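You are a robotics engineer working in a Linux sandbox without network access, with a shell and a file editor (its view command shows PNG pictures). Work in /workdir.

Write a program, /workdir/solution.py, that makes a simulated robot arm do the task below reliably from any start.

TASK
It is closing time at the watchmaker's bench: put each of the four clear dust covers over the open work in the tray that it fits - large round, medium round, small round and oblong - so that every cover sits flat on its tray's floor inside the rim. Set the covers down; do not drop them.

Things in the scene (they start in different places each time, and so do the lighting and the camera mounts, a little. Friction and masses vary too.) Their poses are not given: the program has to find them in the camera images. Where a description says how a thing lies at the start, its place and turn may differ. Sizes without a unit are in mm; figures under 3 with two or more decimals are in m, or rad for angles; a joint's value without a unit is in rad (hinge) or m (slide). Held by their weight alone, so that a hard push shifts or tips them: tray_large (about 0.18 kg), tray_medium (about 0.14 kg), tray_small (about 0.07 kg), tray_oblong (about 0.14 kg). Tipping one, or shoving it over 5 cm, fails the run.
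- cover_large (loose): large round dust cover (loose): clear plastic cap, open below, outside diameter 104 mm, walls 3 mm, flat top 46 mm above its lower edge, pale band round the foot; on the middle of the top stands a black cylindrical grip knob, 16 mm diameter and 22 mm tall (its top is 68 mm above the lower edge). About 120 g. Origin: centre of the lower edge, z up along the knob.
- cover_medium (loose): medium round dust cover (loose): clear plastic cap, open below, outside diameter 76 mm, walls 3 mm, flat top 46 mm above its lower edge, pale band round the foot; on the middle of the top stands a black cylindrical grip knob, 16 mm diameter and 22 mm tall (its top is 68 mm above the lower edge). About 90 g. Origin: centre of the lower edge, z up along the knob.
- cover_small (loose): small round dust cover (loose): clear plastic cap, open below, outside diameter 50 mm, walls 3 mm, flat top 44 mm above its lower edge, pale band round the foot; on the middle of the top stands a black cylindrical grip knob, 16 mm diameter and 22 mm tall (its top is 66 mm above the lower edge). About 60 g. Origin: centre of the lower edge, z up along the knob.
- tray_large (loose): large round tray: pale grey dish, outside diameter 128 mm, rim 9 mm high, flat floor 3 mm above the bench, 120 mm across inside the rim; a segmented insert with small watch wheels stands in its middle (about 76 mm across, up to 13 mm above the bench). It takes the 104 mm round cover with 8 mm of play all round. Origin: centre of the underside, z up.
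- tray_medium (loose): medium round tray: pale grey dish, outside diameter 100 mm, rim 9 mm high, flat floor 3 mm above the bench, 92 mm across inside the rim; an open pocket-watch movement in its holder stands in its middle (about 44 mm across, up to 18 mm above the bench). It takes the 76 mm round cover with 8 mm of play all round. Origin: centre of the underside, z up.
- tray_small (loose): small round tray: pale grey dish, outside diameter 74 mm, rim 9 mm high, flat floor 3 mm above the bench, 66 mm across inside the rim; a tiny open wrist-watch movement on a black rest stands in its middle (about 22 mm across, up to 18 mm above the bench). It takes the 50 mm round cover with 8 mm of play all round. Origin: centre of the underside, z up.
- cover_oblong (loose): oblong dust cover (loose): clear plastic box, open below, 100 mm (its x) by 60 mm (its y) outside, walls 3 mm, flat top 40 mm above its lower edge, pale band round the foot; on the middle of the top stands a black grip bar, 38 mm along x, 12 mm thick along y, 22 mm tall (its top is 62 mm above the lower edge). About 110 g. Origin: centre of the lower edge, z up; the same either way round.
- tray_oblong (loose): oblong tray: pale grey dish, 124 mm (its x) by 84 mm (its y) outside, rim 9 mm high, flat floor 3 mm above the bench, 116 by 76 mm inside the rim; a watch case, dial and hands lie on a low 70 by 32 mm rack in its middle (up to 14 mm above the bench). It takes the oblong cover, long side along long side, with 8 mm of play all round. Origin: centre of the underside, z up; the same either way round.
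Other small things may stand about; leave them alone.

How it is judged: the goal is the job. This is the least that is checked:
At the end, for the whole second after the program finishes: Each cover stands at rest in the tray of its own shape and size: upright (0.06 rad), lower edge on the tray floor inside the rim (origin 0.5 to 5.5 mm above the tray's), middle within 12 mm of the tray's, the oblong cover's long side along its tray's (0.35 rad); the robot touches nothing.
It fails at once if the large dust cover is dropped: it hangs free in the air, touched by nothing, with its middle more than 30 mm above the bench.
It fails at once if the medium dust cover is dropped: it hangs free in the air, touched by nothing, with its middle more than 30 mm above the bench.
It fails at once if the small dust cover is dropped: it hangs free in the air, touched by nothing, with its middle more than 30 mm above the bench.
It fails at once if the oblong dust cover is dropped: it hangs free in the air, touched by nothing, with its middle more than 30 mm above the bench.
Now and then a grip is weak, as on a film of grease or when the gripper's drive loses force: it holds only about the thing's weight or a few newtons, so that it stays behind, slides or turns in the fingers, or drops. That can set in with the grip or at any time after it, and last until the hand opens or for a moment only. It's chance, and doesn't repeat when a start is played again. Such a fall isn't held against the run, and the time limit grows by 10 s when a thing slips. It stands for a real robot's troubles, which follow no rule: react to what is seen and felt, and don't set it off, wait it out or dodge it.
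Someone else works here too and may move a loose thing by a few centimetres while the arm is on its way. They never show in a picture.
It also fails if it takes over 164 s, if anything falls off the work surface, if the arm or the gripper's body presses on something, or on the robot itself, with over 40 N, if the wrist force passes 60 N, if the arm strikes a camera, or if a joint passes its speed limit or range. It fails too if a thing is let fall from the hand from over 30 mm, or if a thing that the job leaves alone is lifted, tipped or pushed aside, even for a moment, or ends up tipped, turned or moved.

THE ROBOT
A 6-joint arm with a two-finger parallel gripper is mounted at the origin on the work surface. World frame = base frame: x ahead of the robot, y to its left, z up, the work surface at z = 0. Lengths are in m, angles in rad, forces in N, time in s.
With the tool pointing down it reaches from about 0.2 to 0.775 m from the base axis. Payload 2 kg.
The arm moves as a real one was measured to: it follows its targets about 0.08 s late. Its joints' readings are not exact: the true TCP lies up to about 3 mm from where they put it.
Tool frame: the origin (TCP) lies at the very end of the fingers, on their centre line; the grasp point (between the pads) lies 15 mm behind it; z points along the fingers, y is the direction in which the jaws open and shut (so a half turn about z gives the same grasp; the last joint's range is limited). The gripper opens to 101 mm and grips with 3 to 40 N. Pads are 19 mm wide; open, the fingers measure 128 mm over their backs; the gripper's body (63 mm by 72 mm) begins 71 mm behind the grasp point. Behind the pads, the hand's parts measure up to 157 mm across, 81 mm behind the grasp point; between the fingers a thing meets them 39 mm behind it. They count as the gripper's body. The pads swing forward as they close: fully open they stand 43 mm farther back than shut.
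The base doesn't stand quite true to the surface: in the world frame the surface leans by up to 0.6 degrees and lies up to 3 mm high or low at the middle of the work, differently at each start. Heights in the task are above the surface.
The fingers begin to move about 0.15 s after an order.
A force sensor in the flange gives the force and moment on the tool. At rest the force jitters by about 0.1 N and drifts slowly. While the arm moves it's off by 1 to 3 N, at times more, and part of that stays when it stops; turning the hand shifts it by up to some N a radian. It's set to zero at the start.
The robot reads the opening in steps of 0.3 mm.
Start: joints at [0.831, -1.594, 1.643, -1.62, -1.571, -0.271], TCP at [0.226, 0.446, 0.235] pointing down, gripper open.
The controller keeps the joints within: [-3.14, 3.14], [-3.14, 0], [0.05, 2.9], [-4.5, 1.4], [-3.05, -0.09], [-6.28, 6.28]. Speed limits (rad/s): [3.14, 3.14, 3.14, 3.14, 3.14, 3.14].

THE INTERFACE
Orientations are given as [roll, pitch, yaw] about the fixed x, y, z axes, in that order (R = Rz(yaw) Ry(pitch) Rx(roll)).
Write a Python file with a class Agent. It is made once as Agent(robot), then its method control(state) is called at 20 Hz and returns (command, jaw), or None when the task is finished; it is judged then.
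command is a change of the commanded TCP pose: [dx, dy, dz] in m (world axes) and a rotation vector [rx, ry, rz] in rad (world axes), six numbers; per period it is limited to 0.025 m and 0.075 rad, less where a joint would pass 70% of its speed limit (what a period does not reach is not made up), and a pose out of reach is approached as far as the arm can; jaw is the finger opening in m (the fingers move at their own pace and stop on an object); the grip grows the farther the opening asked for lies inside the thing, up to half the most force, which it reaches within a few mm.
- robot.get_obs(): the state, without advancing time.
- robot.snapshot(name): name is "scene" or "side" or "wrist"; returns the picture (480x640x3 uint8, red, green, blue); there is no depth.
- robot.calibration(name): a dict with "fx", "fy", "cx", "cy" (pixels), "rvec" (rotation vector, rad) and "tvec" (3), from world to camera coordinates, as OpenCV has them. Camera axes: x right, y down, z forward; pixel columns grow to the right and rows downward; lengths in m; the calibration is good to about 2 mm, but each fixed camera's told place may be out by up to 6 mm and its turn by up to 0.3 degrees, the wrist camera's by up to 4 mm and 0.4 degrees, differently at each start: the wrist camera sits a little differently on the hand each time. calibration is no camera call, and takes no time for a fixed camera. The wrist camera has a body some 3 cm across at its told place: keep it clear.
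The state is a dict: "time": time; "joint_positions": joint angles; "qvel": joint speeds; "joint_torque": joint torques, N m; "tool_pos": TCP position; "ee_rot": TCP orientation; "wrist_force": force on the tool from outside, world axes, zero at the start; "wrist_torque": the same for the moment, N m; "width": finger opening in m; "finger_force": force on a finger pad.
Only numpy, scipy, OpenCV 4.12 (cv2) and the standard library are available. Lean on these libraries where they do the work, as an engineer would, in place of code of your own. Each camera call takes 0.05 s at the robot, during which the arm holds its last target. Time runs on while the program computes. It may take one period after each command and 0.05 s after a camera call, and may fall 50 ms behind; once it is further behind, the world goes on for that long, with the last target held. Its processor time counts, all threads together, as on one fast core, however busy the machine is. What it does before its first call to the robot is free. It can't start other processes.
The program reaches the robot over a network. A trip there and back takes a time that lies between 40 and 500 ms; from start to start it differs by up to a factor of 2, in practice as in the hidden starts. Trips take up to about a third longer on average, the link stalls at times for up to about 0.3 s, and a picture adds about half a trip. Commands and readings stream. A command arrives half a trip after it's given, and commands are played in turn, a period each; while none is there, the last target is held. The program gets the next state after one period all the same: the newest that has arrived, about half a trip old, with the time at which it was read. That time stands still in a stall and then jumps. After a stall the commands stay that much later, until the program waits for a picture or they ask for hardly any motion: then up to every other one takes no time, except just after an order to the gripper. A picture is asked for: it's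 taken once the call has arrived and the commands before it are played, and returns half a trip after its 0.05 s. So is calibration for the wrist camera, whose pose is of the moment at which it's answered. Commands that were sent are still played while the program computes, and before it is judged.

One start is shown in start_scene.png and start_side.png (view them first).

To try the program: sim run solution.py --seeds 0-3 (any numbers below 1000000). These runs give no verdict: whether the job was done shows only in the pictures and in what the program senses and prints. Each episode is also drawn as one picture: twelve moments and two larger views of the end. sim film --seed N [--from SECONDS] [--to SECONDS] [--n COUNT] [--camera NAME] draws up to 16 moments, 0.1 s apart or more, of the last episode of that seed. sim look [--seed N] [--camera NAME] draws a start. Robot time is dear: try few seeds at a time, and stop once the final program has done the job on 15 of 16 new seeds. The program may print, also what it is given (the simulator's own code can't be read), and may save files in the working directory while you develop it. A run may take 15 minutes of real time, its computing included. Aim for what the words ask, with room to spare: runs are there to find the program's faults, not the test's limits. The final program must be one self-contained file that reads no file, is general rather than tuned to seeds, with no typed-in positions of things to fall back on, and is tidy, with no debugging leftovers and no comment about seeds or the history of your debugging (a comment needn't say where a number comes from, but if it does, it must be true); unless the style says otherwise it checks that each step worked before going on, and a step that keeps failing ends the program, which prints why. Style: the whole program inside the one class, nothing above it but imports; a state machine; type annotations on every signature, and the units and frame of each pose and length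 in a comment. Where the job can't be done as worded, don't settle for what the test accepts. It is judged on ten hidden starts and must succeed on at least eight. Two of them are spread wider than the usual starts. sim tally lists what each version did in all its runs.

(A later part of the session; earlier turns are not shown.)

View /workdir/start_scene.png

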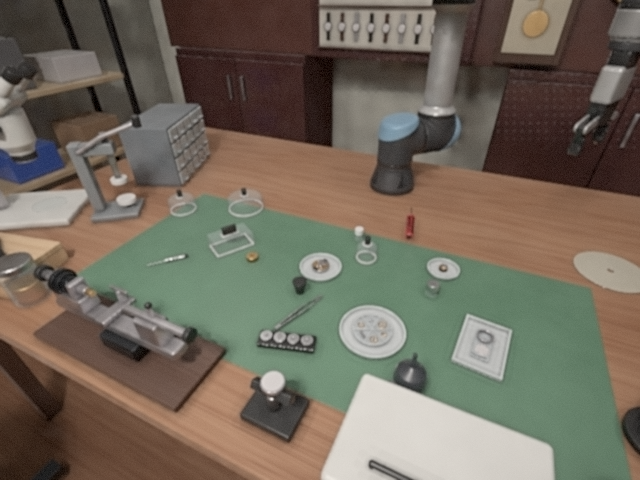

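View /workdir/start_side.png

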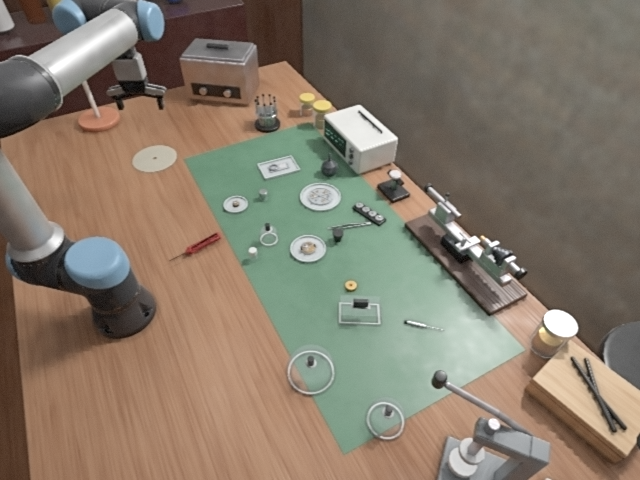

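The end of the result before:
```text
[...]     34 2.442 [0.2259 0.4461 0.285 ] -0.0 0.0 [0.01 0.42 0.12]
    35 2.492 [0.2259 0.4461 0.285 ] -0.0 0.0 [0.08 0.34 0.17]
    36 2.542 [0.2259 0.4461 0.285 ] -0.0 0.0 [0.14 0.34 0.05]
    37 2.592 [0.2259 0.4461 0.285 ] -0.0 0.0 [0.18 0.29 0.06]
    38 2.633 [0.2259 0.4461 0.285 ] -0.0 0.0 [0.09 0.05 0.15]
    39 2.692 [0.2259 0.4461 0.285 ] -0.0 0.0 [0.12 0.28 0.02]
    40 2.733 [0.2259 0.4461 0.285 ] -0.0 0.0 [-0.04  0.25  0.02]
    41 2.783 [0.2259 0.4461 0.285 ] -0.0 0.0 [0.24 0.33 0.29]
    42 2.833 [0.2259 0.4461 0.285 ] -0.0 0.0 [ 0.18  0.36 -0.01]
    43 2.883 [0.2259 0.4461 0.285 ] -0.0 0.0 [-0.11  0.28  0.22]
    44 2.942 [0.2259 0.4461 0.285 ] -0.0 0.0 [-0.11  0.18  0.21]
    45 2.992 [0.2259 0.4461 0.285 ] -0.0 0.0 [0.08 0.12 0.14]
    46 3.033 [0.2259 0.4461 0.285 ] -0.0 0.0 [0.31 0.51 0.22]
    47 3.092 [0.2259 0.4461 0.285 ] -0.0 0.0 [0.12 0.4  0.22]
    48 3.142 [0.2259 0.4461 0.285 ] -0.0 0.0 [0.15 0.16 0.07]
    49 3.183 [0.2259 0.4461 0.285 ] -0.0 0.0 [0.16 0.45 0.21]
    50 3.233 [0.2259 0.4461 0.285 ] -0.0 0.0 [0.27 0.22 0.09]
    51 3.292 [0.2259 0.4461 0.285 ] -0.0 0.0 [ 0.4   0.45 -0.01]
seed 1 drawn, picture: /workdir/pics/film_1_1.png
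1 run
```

```bash
cd /workdir; cat > dev/probe1.py <<'E'
import numpy as np, cv2, pickle, time, os
from scipy.spatial.transform import Rotation as R
class Agent:
    def __init__(s,robot):
        s.r=robot; s.st=robot.get_obs(); s.p=s.st['tool_pos'].copy(); s.R=R.from_euler('xyz',s.st['ee_rot']); s.jaw=0.101
        s.g=s.run(); s.D=[]
    def snap(s,n):
        im=s.r.snapshot(n); o=s.r.get_obs(); c=s.r.calibration(n)
        s.D.append(dict(name=n,im=im,o=o,c=c,p=s.p.copy()))
    def move(s,p,Rt):
        p=np.array(p); d=p-s.p; rv=(Rt*s.R.inv()).as_rotvec()
        n=int(max(np.linalg.norm(d)/0.02,np.linalg.norm(rv)/0.06)*1.57)+4
        f=np.diff(0.5-0.5*np.cos(np.linspace(0,np.pi,n+1)))
        for x in f: yield (list(d*x)+list(rv*x),s.jaw)
        s.p=p; s.R=Rt
        for i in range(4): yield ([0]*6,s.jaw)
    def run(s):
        s.snap('scene'); s.snap('side'); s.snap('wrist')
        for az in [0.65,0,-0.65]:
            Rt=R.from_euler('z',az)*R.from_euler('y',-0.35)*R.from_euler('x',np.pi)
            yield from s.move([0.44*np.cos(az),0.44*np.sin(az),0.33],Rt)
            s.snap('wrist')
            print(s.st['time'],s.D[-1]['o']['tool_pos']-s.p,s.D[-1]['o']['joint_positions'])
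        pickle.dump(s.D,open('/workdir/data/survey_%d.pkl'%int(s.D[0]['c']['fx']*1000),'wb'))
        print(int(s.D[0]['c']['fx']*1000))
    def control(s,st):
        s.st=st
        return next(s.g,None)
E
sim run dev/probe1.py --seeds 1-4; ls data
```

```text
seed 1: ran (7.68 s)
  peaks (forces smoothed over 0.04 s; joint_speed as a share of its limit): {'wrist_N': 1.3, 'joint_speed': 0.28}
  printed:
    2.05 [ 1.25163675e-05 -2.08873137e-05  7.63786264e-06] [ 0.225852 -2.019924  1.851108 -1.723176 -1.429224 -0.401124]
    3.9583 [ 3.91269911e-06 -4.40372269e-06 -9.14945783e-07] [-0.424116 -2.0199    1.851108 -1.723176 -1.4292   -0.401124]
    5.8833 [ 1.36745984e-07 -6.87787971e-06 -6.26310189e-06] [-1.074108 -2.019888  1.851108 -1.723176 -1.429212 -0.401124]
    352944
seed 2: ran (7.59 s)
  peaks (forces smoothed over 0.04 s; joint_speed as a share of its limit): {'wrist_N': 2.35, 'joint_speed': 0.28}
  printed:
    2.1 [ 1.02826890e-05 -2.54657204e-05  4.71268950e-06] [ 0.225852 -2.019924  1.851108 -1.723164 -1.429236 -0.401124]
    3.9667 [ 3.91272027e-06  8.76324266e-07 -9.14945783e-07] [-0.424104 -2.0199    1.851108 -1.723176 -1.4292   -0.401124]
    5.8417 [-1.64971626e-05 -2.66836410e-05 -1.34646426e-05] [-1.074168 -2.019876  1.851108 -1.723164 -1.429212 -0.401136]
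    352944
seed 3: ran (7.78 s)
  peaks (forces smoothed over 0.04 s; joint_speed as a share of its limit): {'wrist_N': 2.32, 'joint_speed': 0.28}
  printed:
    2.1417 [ 1.58926141e-06 -8.58535349e-06  4.36268076e-07] [ 0.225888 -2.019912  1.851108 -1.723164 -1.429224 -0.401124]
    4.0833 [ 5.73911414e-06 -5.22838287e-06 -5.72722949e-06] [-0.424116 -2.019888  1.851108 -1.723176 -1.4292   -0.401124]
    6.0083 [-3.05874599e-06 -1.10811846e-05 -6.26310189e-06] [-1.07412  -2.019888  1.851108 -1.723176 -1.429212 -0.401124]
    352944
seed 4: ran (8.62 s)
  peaks (forces smoothed over 0.04 s; joint_speed as a share of its limit): {'wrist_N': 2.79, 'joint_speed': 0.28}
  printed:
    2.475 [ 6.12599942e-06 -1.24804450e-05  7.63786264e-06] [ 0.225876 -2.019924  1.851108 -1.723176 -1.429224 -0.401124]
    4.625 [-2.42680443e-06 -3.22887431e-05 -2.28801550e-05] [-0.424176 -2.019876  1.85112  -1.723152 -1.429212 -0.40116 ]
    6.6833 [ 3.53497557e-06 -4.83323002e-06 -5.72722949e-06] [-1.074108 -2.019888  1.851108 -1.723176 -1.4292   -0.401124]
    352944
seed 1 drawn, picture: /workdir/pics/film_5_1.png
seed 2 drawn, picture: /workdir/pics/film_5_2.png
seed 3 drawn, picture: /workdir/pics/film_5_3.png
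seed 4 drawn, picture: /workdir/pics/film_5_4.png
4 run
survey_352944.pkl
```

```bash
cd /workdir; mv data/survey_352944.pkl data/survey_4.pkl; cat > dev/v1.py <<'E'
import pickle,cv2,numpy as np,sys
from scipy.spatial.transform import Rotation as R
D=pickle.load(open(sys.argv[1],'rb'))
out=[]
for d in D:
    c=d['c'];K=np.array([[c['fx'],0,c['cx']],[0,c['fy'],c['cy']],[0,0,1]]);Rm=cv2.Rodrigues(c['rvec'])[0];t=c['tvec']
    if d['name']=='wrist':
        o=d['o'];Rt=R.from_euler('xyz',o['ee_rot']).as_matrix();print(Rt.T@(-Rm.T@t-o['tool_pos']),R.from_matrix(Rt.T@Rm.T).as_rotvec())
    s=0.002
    A=np.array([[0,-s,0.9],[-s,0,0.7],[0,0,0.005],[0,0,1]]);A=np.array([[0,-s,0.9],[-s,0,0.7],[0,0,0.005],[0,0,1]])
    H=K@np.c_[Rm,t]@A
    w=cv2.warpPerspective(d['im'][...,::-1].copy(),H,(700,400),flags=cv2.WARP_INVERSE_MAP|cv2.INTER_LINEAR)
    for x in range(0,700,50): cv2.line(w,(x,0),(x,6),(0,0,255))
    for x in range(0,400,50): cv2.line(w,(0,x),(6,x),(0,0,255))
    out.append(w)
cv2.imwrite('a.png',np.vstack([np.hstack(out[0:2]),np.hstack(out[2:4]),np.hstack(out[4:6])]))
cv2.imwrite('b.png',np.vstack([np.hstack([D[2]['im'],D[3]['im']]),np.hstack([D[4]['im'],D[5]['im']])])[...,::-1])
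E
python3 dev/v1.py data/survey_4.pkl
```

View /workdir/a.png

View /workdir/b.png

```text
[ 0.08319748 -0.01258198 -0.17381168] [-0.30147687 -0.30137615  1.54890515]
[ 0.08320038 -0.0125937  -0.17380261] [-0.30147978 -0.30140153  1.54887543]
[ 0.08319921 -0.01261905 -0.17383608] [-0.30143323 -0.3013286   1.54886552]
[ 0.08319316 -0.01258867 -0.17381827] [-0.301493   -0.30135406  1.54889537]
```

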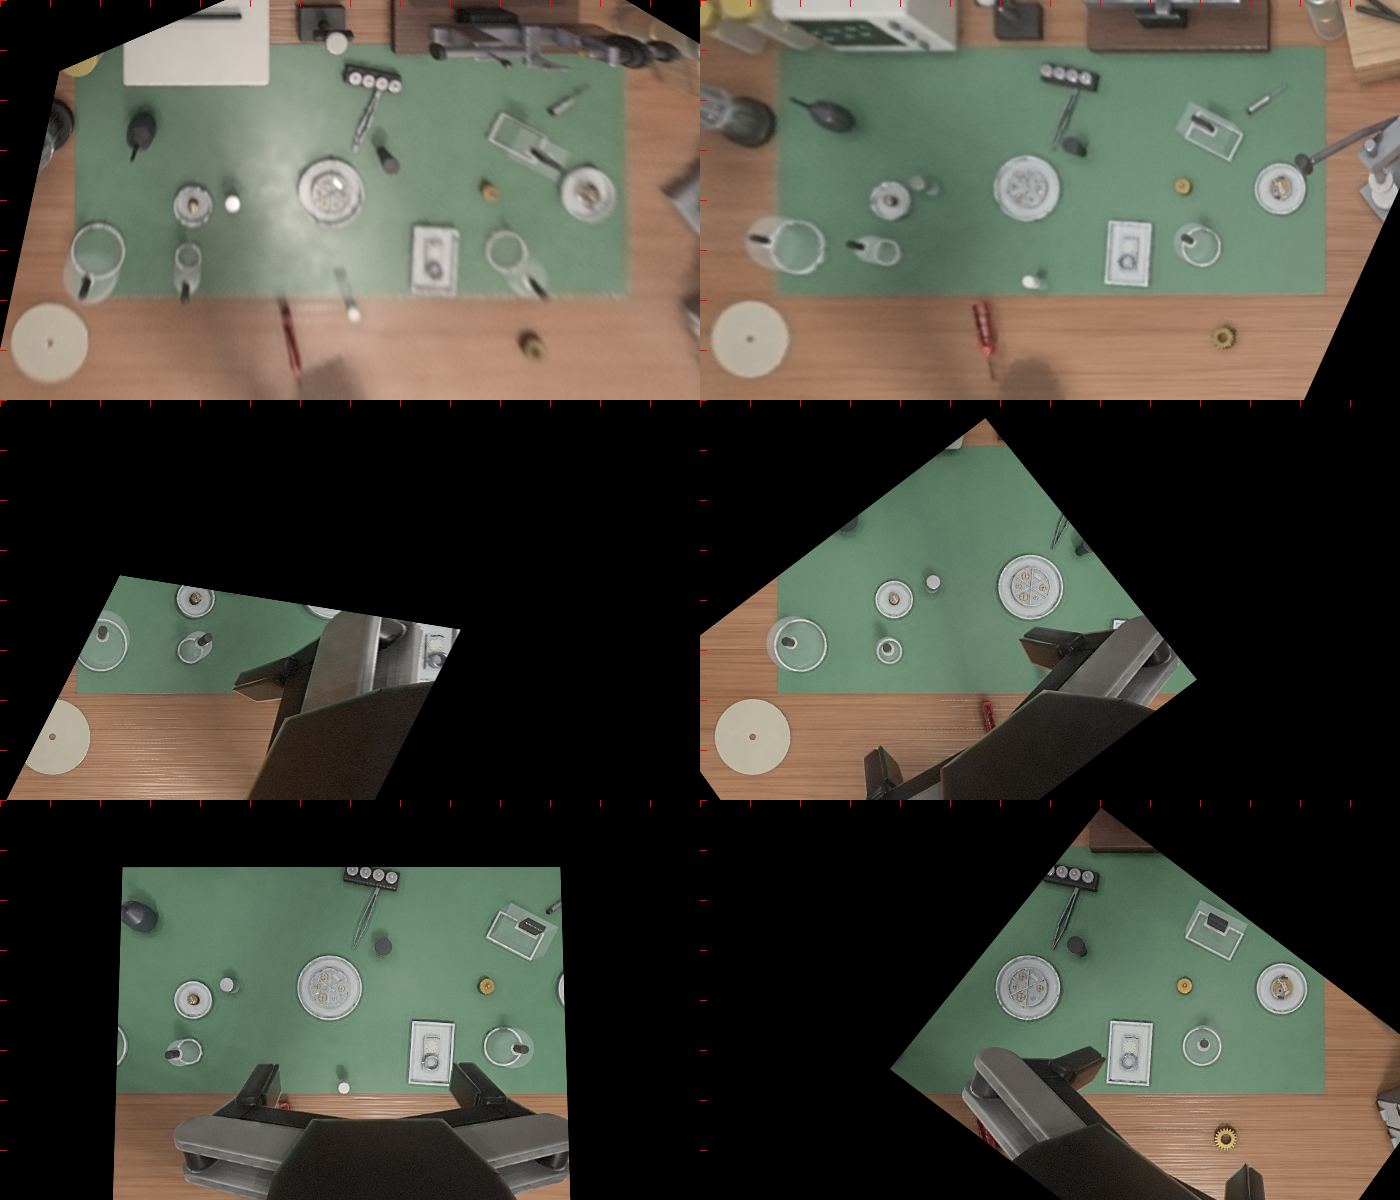

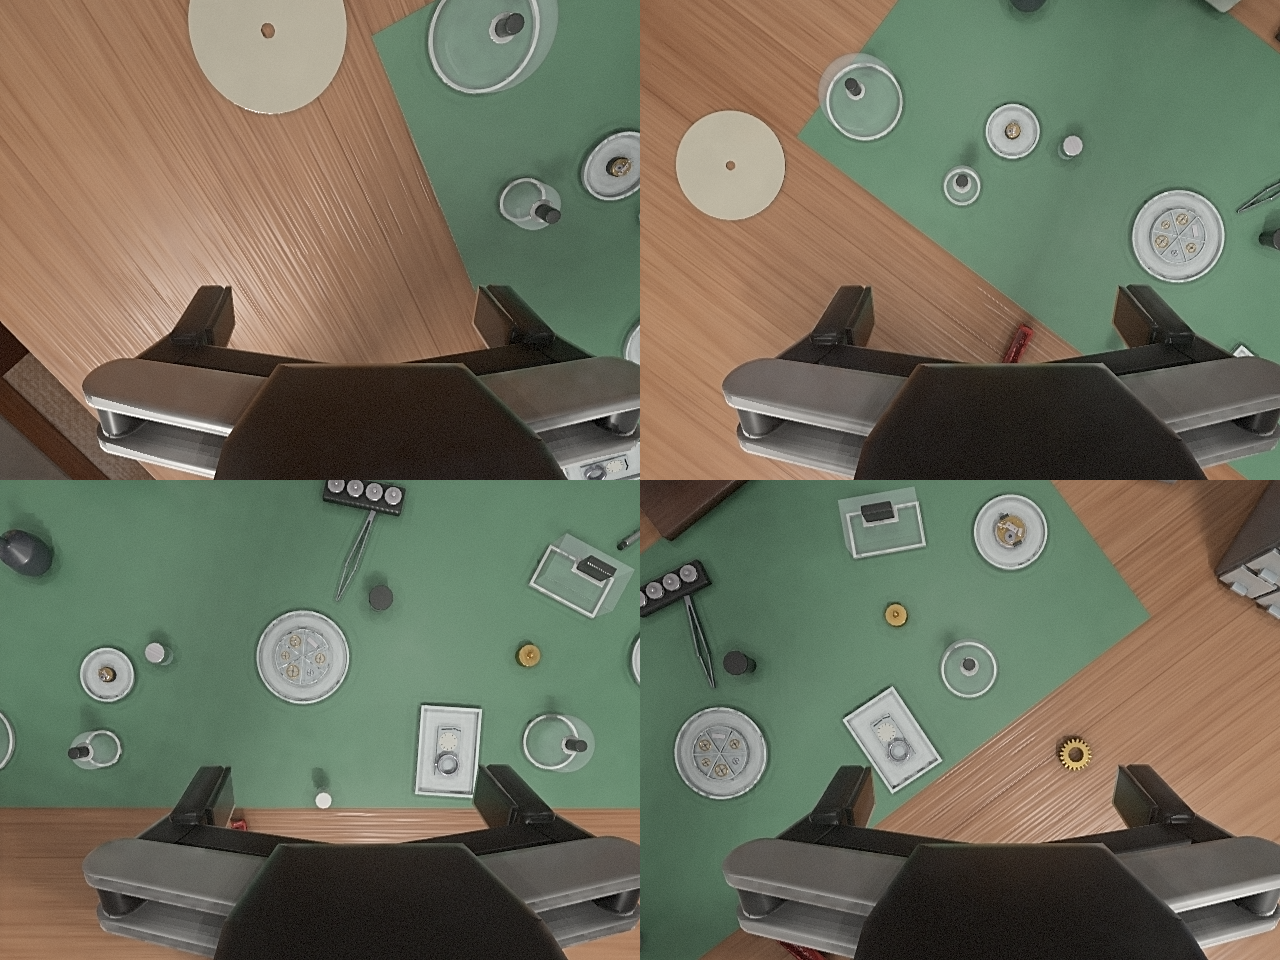

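```bash
cd /workdir; cat > dev/probe2.py <<'E'
import numpy as np, cv2, pickle, time, os
from scipy.spatial.transform import Rotation as R
def down(a,t=0): return R.from_euler('z',a)*R.from_euler('y',-t)*R.from_euler('x',np.pi)
class Agent:
    def __init__(s,robot):
        s.r=robot; s.st=robot.get_obs(); s.p=s.st['tool_pos'].copy(); s.R=R.from_euler('xyz',s.st['ee_rot']); s.jaw=0.101
        s.g=s.run(); s.D=[]; s.L=[]
    def snap(s,n='wrist'):
        im=s.r.snapshot(n); o=s.r.get_obs(); c=s.r.calibration(n)
        s.D.append(dict(name=n,im=im,o=o,c=c,p=s.p.copy()))
    def move(s,p,Rt=None):
        Rt=Rt or s.R
        p=np.array(p); d=p-s.p; rv=(Rt*s.R.inv()).as_rotvec()
        n=int(max(np.linalg.norm(d)/0.02,np.linalg.norm(rv)/0.07)*1.57)+6
        f=np.diff(0.5-0.5*np.cos(np.linspace(0,np.pi,n+1)))
        for x in f: yield (list(d*x)+list(rv*x),s.jaw)
        s.p=p; s.R=Rt
        for i in range(4): yield ([0]*6,s.jaw)
    def wait(s,n):
        for i in range(n): yield ([0]*6,s.jaw)
    def pr(s): print(round(s.st['time'],2),np.round(s.p[2],4),np.round(s.st['tool_pos'],4),round(s.st['width'],4),np.round(s.st['finger_force'],2),np.round(s.st['wrist_force'],2),np.round(s.st['wrist_torque'],3))
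    def run(s):
        c=np.array([0.411,0.499]); t=np.array([0.526,0.042])
        s.snap(); s.jaw=0.045
        yield from s.move([*c,0.15],down(np.pi)); s.snap()
        yield from s.move([*c,0.15],down(np.pi/2)); s.snap()
        yield from s.move([*c,0.15],down(0)); s.snap()
        yield from s.move([*c,0.09]); s.snap()
        yield from s.move([*c,0.054]); s.snap()
        s.jaw=0.0
        for i in range(20): yield from s.wait(1); s.pr()
        s.snap()
        yield from s.move([*c,0.075]); s.snap(); s.pr()
        yield from s.move([*c,0.145]); s.snap(); s.pr()
        yield from s.move([t[0]-0.07,t[1],0.145]); s.snap(); s.pr()
        yield from s.move([*t,0.145]); s.snap(); s.pr()
        yield from s.move([*t,0.085]); s.snap(); s.pr()
        yield from s.move([*t,0.066]); s.snap(); s.pr()
        f0=s.st['wrist_force'][2]
        for i in range(90):
            s.p[2]-=0.0002; yield ([0,0,-0.0002,0,0,0],s.jaw); s.pr()
            if s.st['wrist_force'][2]-f0>8: break
        for i in range(10): yield from s.wait(1); s.pr()
        s.snap(); s.jaw=0.045
        for i in range(16): yield from s.wait(1); s.pr()
        s.snap()
        yield from s.move([*t,0.10]); s.snap()
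        yield from s.move([t[0]-0.06,t[1],0.14]); s.snap()
        pickle.dump(s.D,open('/workdir/data/close_4.pkl','wb'))
    def control(s,st):
        s.st=st
        return next(s.g,None)
E
sim run dev/probe2.py --seeds 4; python3 -c "
import pickle,cv2,numpy as np
D=pickle.load(open('data/close_4.pkl','rb'));I=[d['im'][...,::-1] for d in D];print(len(I));I+=[I[0]*0]*3
cv2.imwrite('a.png',np.vstack([np.hstack(I[k:k+3]) for k in (0,3,6)]))
cv2.imwrite('b.png',np.vstack([np.hstack(I[k:k+3]) for k in (9,12,15)]))"
```

View /workdir/a.png

View /workdir/b.png

```text
seed 4: ran (31.63 s)
  peaks (forces smoothed over 0.04 s; joint_speed as a share of its limit): {'wrist_N': 21.21, 'joint_speed': 0.43}
  printed:
    11.84 0.054 [0.411 0.499 0.054] 0.0449 0.0 [0.22 3.53 0.55] [ 0.105 -0.002 -0.025]
    11.89 0.054 [0.411 0.499 0.054] 0.0449 0.0 [0.28 3.56 0.41] [ 0.1   -0.002 -0.046]
    12.0 0.054 [0.411 0.499 0.054] 0.0449 0.0 [0.2  3.52 0.42] [ 0.097 -0.001 -0.038]
    12.05 0.054 [0.411 0.499 0.054] 0.0449 0.0 [0.12 3.45 0.6 ] [ 0.104 -0.013 -0.035]
    12.08 0.054 [0.411 0.499 0.054] 0.0449 0.0 [0.19 3.49 0.34] [ 0.089 -0.014 -0.013]
    12.13 0.054 [0.411 0.499 0.054] 0.0449 0.0 [0.03 3.43 0.76] [ 0.116  0.004 -0.035]
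    12.18 0.054 [0.411 0.499 0.054] 0.0449 0.0 [0.27 3.29 0.65] [ 0.106  0.002 -0.025]
    12.24 0.054 [0.411 0.499 0.054] 0.0389 0.0 [0.25 3.71 0.18] [ 0.107 -0.017 -0.04 ]
    12.29 0.054 [0.411 0.499 0.054] 0.0327 0.0 [0.27 3.42 0.  ] [ 0.102 -0.023 -0.036]
    12.3 0.054 [0.411 0.499 0.054] 0.0315 0.0 [0.14 3.39 0.34] [ 0.105 -0.006 -0.043]
    12.38 0.054 [0.411 0.499 0.054] 0.021 0.0 [0.27 3.42 0.59] [ 0.084  0.004 -0.039]
    12.42 0.054 [0.411 0.499 0.054] 0.0168 0.0 [-0.31  3.41  0.15] [ 0.119  0.043 -0.016]
    12.47 0.054 [0.4111 0.4991 0.0542] 0.0148 17.69 [-0.25  3.21  2.18] [-0.003  0.092 -0.059]
    12.54 0.054 [0.4111 0.4991 0.0542] 0.0148 17.71 [-0.01  3.09  2.26] [ 0.027  0.058 -0.032]
    12.6 0.054 [0.4111 0.4991 0.0542] 0.0148 17.72 [0.12 3.28 2.23] [ 0.034  0.045 -0.024]
    12.64 0.054 [0.4111 0.4991 0.0542] 0.0148 17.72 [-0.19  3.36  2.2 ] [ 0.037  0.045 -0.036]
    12.69 0.054 [0.4111 0.4991 0.0542] 0.0148 17.72 [0.   3.26 2.39] [ 0.034  0.049 -0.021]
    12.73 0.054 [0.4111 0.4991 0.0542] 0.0148 17.72 [0.13 3.25 2.2 ] [ 0.035  0.043 -0.019]
    12.78 0.054 [0.4111 0.4991 0.0542] 0.0148 17.72 [0.08 3.36 2.3 ] [ 0.029  0.043 -0.042]
    12.82 0.054 [0.4111 0.4991 0.0542] 0.0148 17.72 [-0.01  3.35  2.31] [ 0.017  0.043 -0.04 ]
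    13.91 0.075 [0.4109 0.499  0.0679] 0.0148 17.45 [ 0.48  3.38 -1.25] [ 0.088 -0.006 -0.026]
    15.2 0.145 [0.4112 0.4992 0.1396] 0.0148 17.45 [ 0.49  2.73 -0.14] [ 0.095  0.006 -0.023]
    18.05 0.145 [0.4556 0.0454 0.1449] 0.0148 17.45 [-0.06  2.64 -0.04] [ 0.011  0.004 -0.038]
    19.43 0.145 [0.5214 0.042  0.1448] 0.0148 17.45 [ 0.16  2.89 -1.37] [ 0.082 -0.187 -0.021]
    20.68 0.085 [0.5256 0.0421 0.0877] 0.0148 17.45 [-0.49  2.91 -1.22] [ 0.095  0.016 -0.03 ]
    21.76 0.066 [0.5259 0.042  0.071 ] 0.0148 17.45 [-0.56  3.01 -0.8 ] [ 0.079  0.031 -0.017]
    22.46 0.0658 [0.5259 0.042  0.0659] 0.0148 17.45 [ 0.08  3.39 -0.34] [ 0.103  0.004 -0.02 ]
    22.51 0.0656 [0.5259 0.042  0.0659] 0.0148 17.45 [ 0.12  3.39 -0.11] [ 0.085 -0.003 -0.034]
    22.54 0.0654 [0.5259 0.042  0.0659] 0.0148 17.45 [ 0.22  3.53 -0.37] [ 0.083  0.009 -0.024]
    22.57 0.0652 [0.5259 0.042  0.0659] 0.0148 17.45 [ 0.11  3.41 -0.2 ] [ 0.074  0.021 -0.037]
    22.69 0.065 [0.5259 0.042  0.0659] 0.0148 17.45 [ 0.17  3.3  -0.52] [ 0.107 -0.007 -0.024]
    22.74 0.0648 [0.5259 0.042  0.0657] 0.0148 17.45 [ 0.15  3.34 -0.29] [ 0.097 -0.007 -0.014]
    22.79 0.0646 [0.5259 0.042  0.0656] 0.0148 17.45 [ 0.19  3.5  -0.38] [ 0.11   0.012 -0.031]
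    22.84 0.0644 [0.5259 0.042  0.0654] 0.0148 17.45 [ 0.27  3.47 -0.5 ] [ 0.102  0.    -0.037]
    22.88 0.0642 [0.5259 0.042  0.0652] 0.0148 17.45 [ 0.41  3.02 -0.13] [ 0.097 -0.005 -0.029]
    22.93 0.064 [0.5259 0.042  0.065 ] 0.0148 17.45 [ 0.22  3.17 -0.78] [ 0.098 -0.014 -0.027]
    22.95 0.0638 [0.5259 0.042  0.065 ] 0.0148 17.45 [ 0.49  3.33 -0.69] [ 0.094 -0.014 -0.025]
    23.0 0.0636 [0.5259 0.042  0.0648] 0.0148 17.45 [ 0.34  3.41 -0.56] [ 0.09  -0.011 -0.039]
    23.07 0.0634 [0.5259 0.042  0.0645] 0.0148 17.45 [ 0.09  3.15 -0.26] [ 0.075  0.004 -0.039]
    23.12 0.0632 [0.5259 0.042  0.0643] 0.0148 17.45 [ 0.26  3.44 -0.52] [ 0.096  0.007 -0.049]
    23.18 0.063 [0.5259 0.042  0.0641] 0.0148 17.45 [ 0.19  3.1  -0.3 ] [ 0.079 -0.011 -0.03 ]
    23.23 0.0628 [0.5259 0.042  0.0639] 0.0148 17.45 [0.09 3.32 0.08] [ 0.084  0.002 -0.045]
    23.29 0.0626 [0.5259 0.042  0.0637] 0.0148 17.45 [-0.14  3.39  0.14] [ 0.094  0.008 -0.051]
    23.34 0.0624 [0.5259 0.042  0.0635] 0.0148 17.45 [-0.18  3.05 -0.18] [ 0.075  0.016 -0.029]
    23.39 0.0622 [0.5259 0.042  0.0633] 0.0148 17.45 [ 0.    2.77 -0.22] [ 0.07   0.022 -0.035]
    23.44 0.062 [0.5259 0.042  0.0631] 0.0148 17.45 [ 0.    3.01 -0.22] [ 0.081  0.013 -0.041]
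    23.49 0.0618 [0.5259 0.042  0.0629] 0.0148 17.45 [-0.01  3.15 -0.29] [ 0.068 -0.    -0.03 ]
    23.53 0.0616 [0.5259 0.042  0.0628] 0.0148 17.45 [-0.26  3.21 -0.26] [ 0.079  0.01  -0.042]
    23.57 0.0614 [0.5259 0.042  0.0626] 0.0148 17.45 [ 0.26  2.77 -0.5 ] [ 0.091  0.007 -0.023]
    23.62 0.0612 [0.5259 0.042  0.0624] 0.0148 17.45 [-0.04  3.07 -0.23] [ 0.092  0.004 -0.035]
    23.69 0.061 [0.5259 0.042  0.0621] 0.0148 17.45 [-0.27  2.89 -0.62] [ 0.078  0.011 -0.031]
    23.74 0.0608 [0.5259 0.042  0.0619] 0.0148 17.45 [-0.35  2.94 -0.51] [ 0.088  0.02  -0.034]
    23.78 0.0606 [0.5259 0.042  0.0618] 0.0148 17.45 [-0.11  3.03 -0.61] [ 0.06  -0.001 -0.033]
    23.84 0.0604 [0.5259 0.042  0.0615] 0.0148 17.45 [-0.11  3.18 -0.35] [ 0.079  0.009 -0.052]
    23.89 0.0602 [0.5259 0.042  0.0613] 0.0148 17.45 [-0.3   3.26 -0.21] [ 0.101  0.024 -0.027]
    23.9 0.06 [0.5259 0.042  0.0613] 0.0148 17.45 [ 0.1   3.22 -0.54] [ 0.094  0.008 -0.034]
    23.95 0.0598 [0.5259 0.042  0.0611] 0.0148 17.45 [-0.3   3.15 -0.27] [ 0.078  0.021 -0.028]
    24.04 0.0596 [0.5259 0.042  0.0607] 0.0148 17.45 [ 0.2   3.45 -0.1 ] [ 0.093  0.022 -0.049]
    24.09 0.0594 [0.5259 0.042  0.0605] 0.0148 17.45 [-0.45  3.18  0.  ] [ 0.087  0.022 -0.04 ]
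    24.14 0.0592 [0.5259 0.042  0.0603] 0.0148 17.45 [-0.14  3.07 -0.32] [ 0.076  0.035 -0.021]
    24.14 0.059 [0.5259 0.042  0.0603] 0.0148 17.45 [-0.14  3.07 -0.32] [ 0.076  0.035 -0.021]
    24.19 0.0588 [0.5259 0.042  0.0601] 0.0148 17.45 [ 0.11  3.09 -0.23] [ 0.102  0.011 -0.036]
    24.26 0.0586 [0.5259 0.042  0.0599] 0.0148 17.45 [-0.27  3.2  -0.43] [ 0.093  0.02  -0.038]
    24.33 0.0584 [0.5259 0.042  0.0596] 0.0148 17.45 [-0.41  3.52 -0.44] [ 0.091  0.005 -0.03 ]
    24.39 0.0582 [0.5259 0.042  0.0593] 0.0148 17.45 [-0.23  3.38 -0.68] [ 0.095  0.022 -0.041]
    24.44 0.058 [0.5259 0.042  0.0591] 0.0148 17.45 [-0.27  3.26 -0.44] [ 0.1    0.023 -0.032]
    24.48 0.0578 [0.5259 0.042  0.059 ] 0.0148 17.45 [ 0.18  3.25 -0.6 ] [ 0.08   0.019 -0.03 ]
    24.52 0.0576 [0.5259 0.042  0.0588] 0.0148 17.45 [-0.19  3.39 -0.46] [ 0.111  0.001 -0.03 ]
    24.57 0.0574 [0.5259 0.042  0.0586] 0.0148 17.45 [-0.36  3.39 -0.6 ] [ 0.096  0.    -0.033]
    24.62 0.0572 [0.5259 0.042  0.0584] 0.0148 17.45 [ 0.17  3.62 -0.53] [ 0.109 -0.008 -0.039]
    24.68 0.057 [0.5259 0.042  0.0582] 0.0148 17.45 [ 0.15  3.65 -0.52] [ 0.098  0.001 -0.037]
    24.72 0.0568 [0.5259 0.042  0.058 ] 0.0148 17.45 [ 0.29  3.4  -0.04] [ 0.094  0.008 -0.044]
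    24.77 0.0566 [0.5259 0.042  0.0578] 0.0148 17.45 [ 0.46  3.31 -0.34] [ 0.089 -0.002 -0.032]
    24.82 0.0564 [0.5259 0.042  0.0576] 0.0148 17.45 [ 0.31  3.3  -0.45] [ 0.092 -0.014 -0.019]
    24.86 0.0562 [0.5259 0.042  0.0575] 0.0148 17.45 [-0.12  3.11 -0.44] [ 0.099  0.018 -0.025]
    24.89 0.056 [0.5259 0.042  0.0573] 0.0148 17.45 [-0.07  3.4  -0.61] [ 0.087  0.004 -0.031]
    24.98 0.0558 [0.5259 0.042  0.057 ] 0.0148 17.45 [-0.01  3.12 -0.61] [ 0.082  0.027 -0.03 ]
    25.02 0.0556 [0.5259 0.042  0.0568] 0.0148 17.51 [0.09 3.35 0.01] [ 0.11   0.014 -0.039]
    25.07 0.0554 [0.526  0.042  0.0567] 0.0148 17.7 [-0.25  3.23  2.64] [ 0.087  0.167 -0.028]
    25.13 0.0552 [0.5261 0.042  0.0566] 0.0148 17.93 [-0.5   3.71  5.13] [ 0.123  0.279 -0.035]
    25.18 0.055 [0.5262 0.042  0.0566] 0.0148 18.12 [-0.9   3.49  6.79] [ 0.132  0.37  -0.032]
    25.23 0.0548 [0.5263 0.0419 0.0566] 0.0148 18.33 [-1.35  3.55  8.71] [ 0.161  0.491 -0.031]
    25.28 0.0548 [0.5265 0.0419 0.0565] 0.0148 18.58 [-1.93  3.9  11.41] [ 0.166  0.618 -0.026]
    25.33 0.0548 [0.5266 0.0419 0.0565] 0.0148 18.8 [-2.33  3.48 13.5 ] [ 0.179  0.724 -0.032]
    25.37 0.0548 [0.5267 0.0419 0.0564] 0.0148 18.94 [-2.63  3.39 15.07] [ 0.199  0.792 -0.039]
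    25.43 0.0548 [0.5268 0.0419 0.0564] 0.0148 19.23 [-3.1   3.55 18.01] [ 0.231  0.94  -0.029]
    25.48 0.0548 [0.5269 0.0419 0.0563] 0.0148 19.45 [-3.28  3.56 19.98] [ 0.246  1.049 -0.026]
    25.52 0.0548 [0.527  0.0418 0.0563] 0.0148 19.58 [-3.63  3.43 21.36] [ 0.245  1.091 -0.032]
    25.57 0.0548 [0.5271 0.0418 0.0563] 0.0148 19.61 [-3.59  3.57 21.25] [ 0.242  1.098 -0.03 ]
    25.63 0.0548 [0.5271 0.0418 0.0563] 0.0148 19.62 [-3.38  3.64 21.28] [ 0.25   1.108 -0.028]
    25.68 0.0548 [0.5271 0.0418 0.0563] 0.0148 19.62 [-3.46  3.66 20.98] [ 0.237  1.093 -0.024]
    25.73 0.0548 [0.5271 0.0418 0.0563] 0.0148 19.61 [-3.62  3.56 21.05] [ 0.247  1.11  -0.024]
    26.41 0.0548 [0.5271 0.0418 0.0563] 0.0148 19.62 [-3.43  3.71 21.02] [ 0.231  1.087 -0.032]
    26.46 0.0548 [0.5271 0.0418 0.0563] 0.0148 19.61 [-3.64  3.6  20.86] [ 0.236  1.095 -0.019]
    26.49 0.0548 [0.5271 0.0418 0.0563] 0.0148 19.62 [-3.73  4.03 21.04] [ 0.255  1.1   -0.024]
    26.55 0.0548 [0.5271 0.0418 0.0563] 0.0148 19.62 [-3.61  3.73 21.09] [ 0.252  1.112 -0.037]
    26.6 0.0548 [0.5271 0.0418 0.0563] 0.0148 19.62 [-3.55  3.73 20.9 ] [ 0.246  1.085 -0.033]
    26.66 0.0548 [0.5271 0.0418 0.0563] 0.0148 19.62 [-3.27  3.82 20.89] [ 0.255  1.082 -0.049]
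    26.7 0.0548 [0.5271 0.0418 0.0563] 0.0153 8.92 [ 0.11  3.25 10.71] [ 0.091 -0.031 -0.047]
    26.74 0.0548 [0.5265 0.0419 0.0556] 0.0199 0.0 [-0.01  3.46 -0.25] [ 0.1    0.067 -0.027]
    26.8 0.0548 [0.526 0.042 0.055] 0.0273 0.0 [0.13 3.47 0.48] [ 0.113  0.03  -0.038]
    26.85 0.0548 [0.526  0.042  0.0549] 0.0335 0.0 [0.02 3.7  0.39] [ 0.096  0.013 -0.048]
    26.91 0.0548 [0.526  0.042  0.0548] 0.0409 0.0 [-0.15  3.68  0.44] [ 0.118  0.009 -0.04 ]
    26.96 0.0548 [0.526  0.042  0.0548] 0.0449 0.0 [0.07 3.59 0.33] [ 0.096 -0.002 -0.033]
    27.01 0.0548 [0.526  0.042  0.0548] 0.0449 0.0 [-0.    3.67  0.14] [ 0.105 -0.007 -0.043]
    27.06 0.0548 [0.526  0.042  0.0548] 0.0449 0.0 [-0.12  3.6   0.47] [ 0.092  0.002 -0.025]
    27.11 0.0548 [0.526  0.042  0.0548] 0.0449 0.0 [0.03 3.41 0.43] [ 0.1   -0.007 -0.041]
    27.16 0.0548 [0.526  0.042  0.0548] 0.0449 0.0 [0.03 3.69 0.47] [ 0.102  0.011 -0.032]
seed 4 drawn, picture: /workdir/pics/film_6_4.png
1 run
17
```

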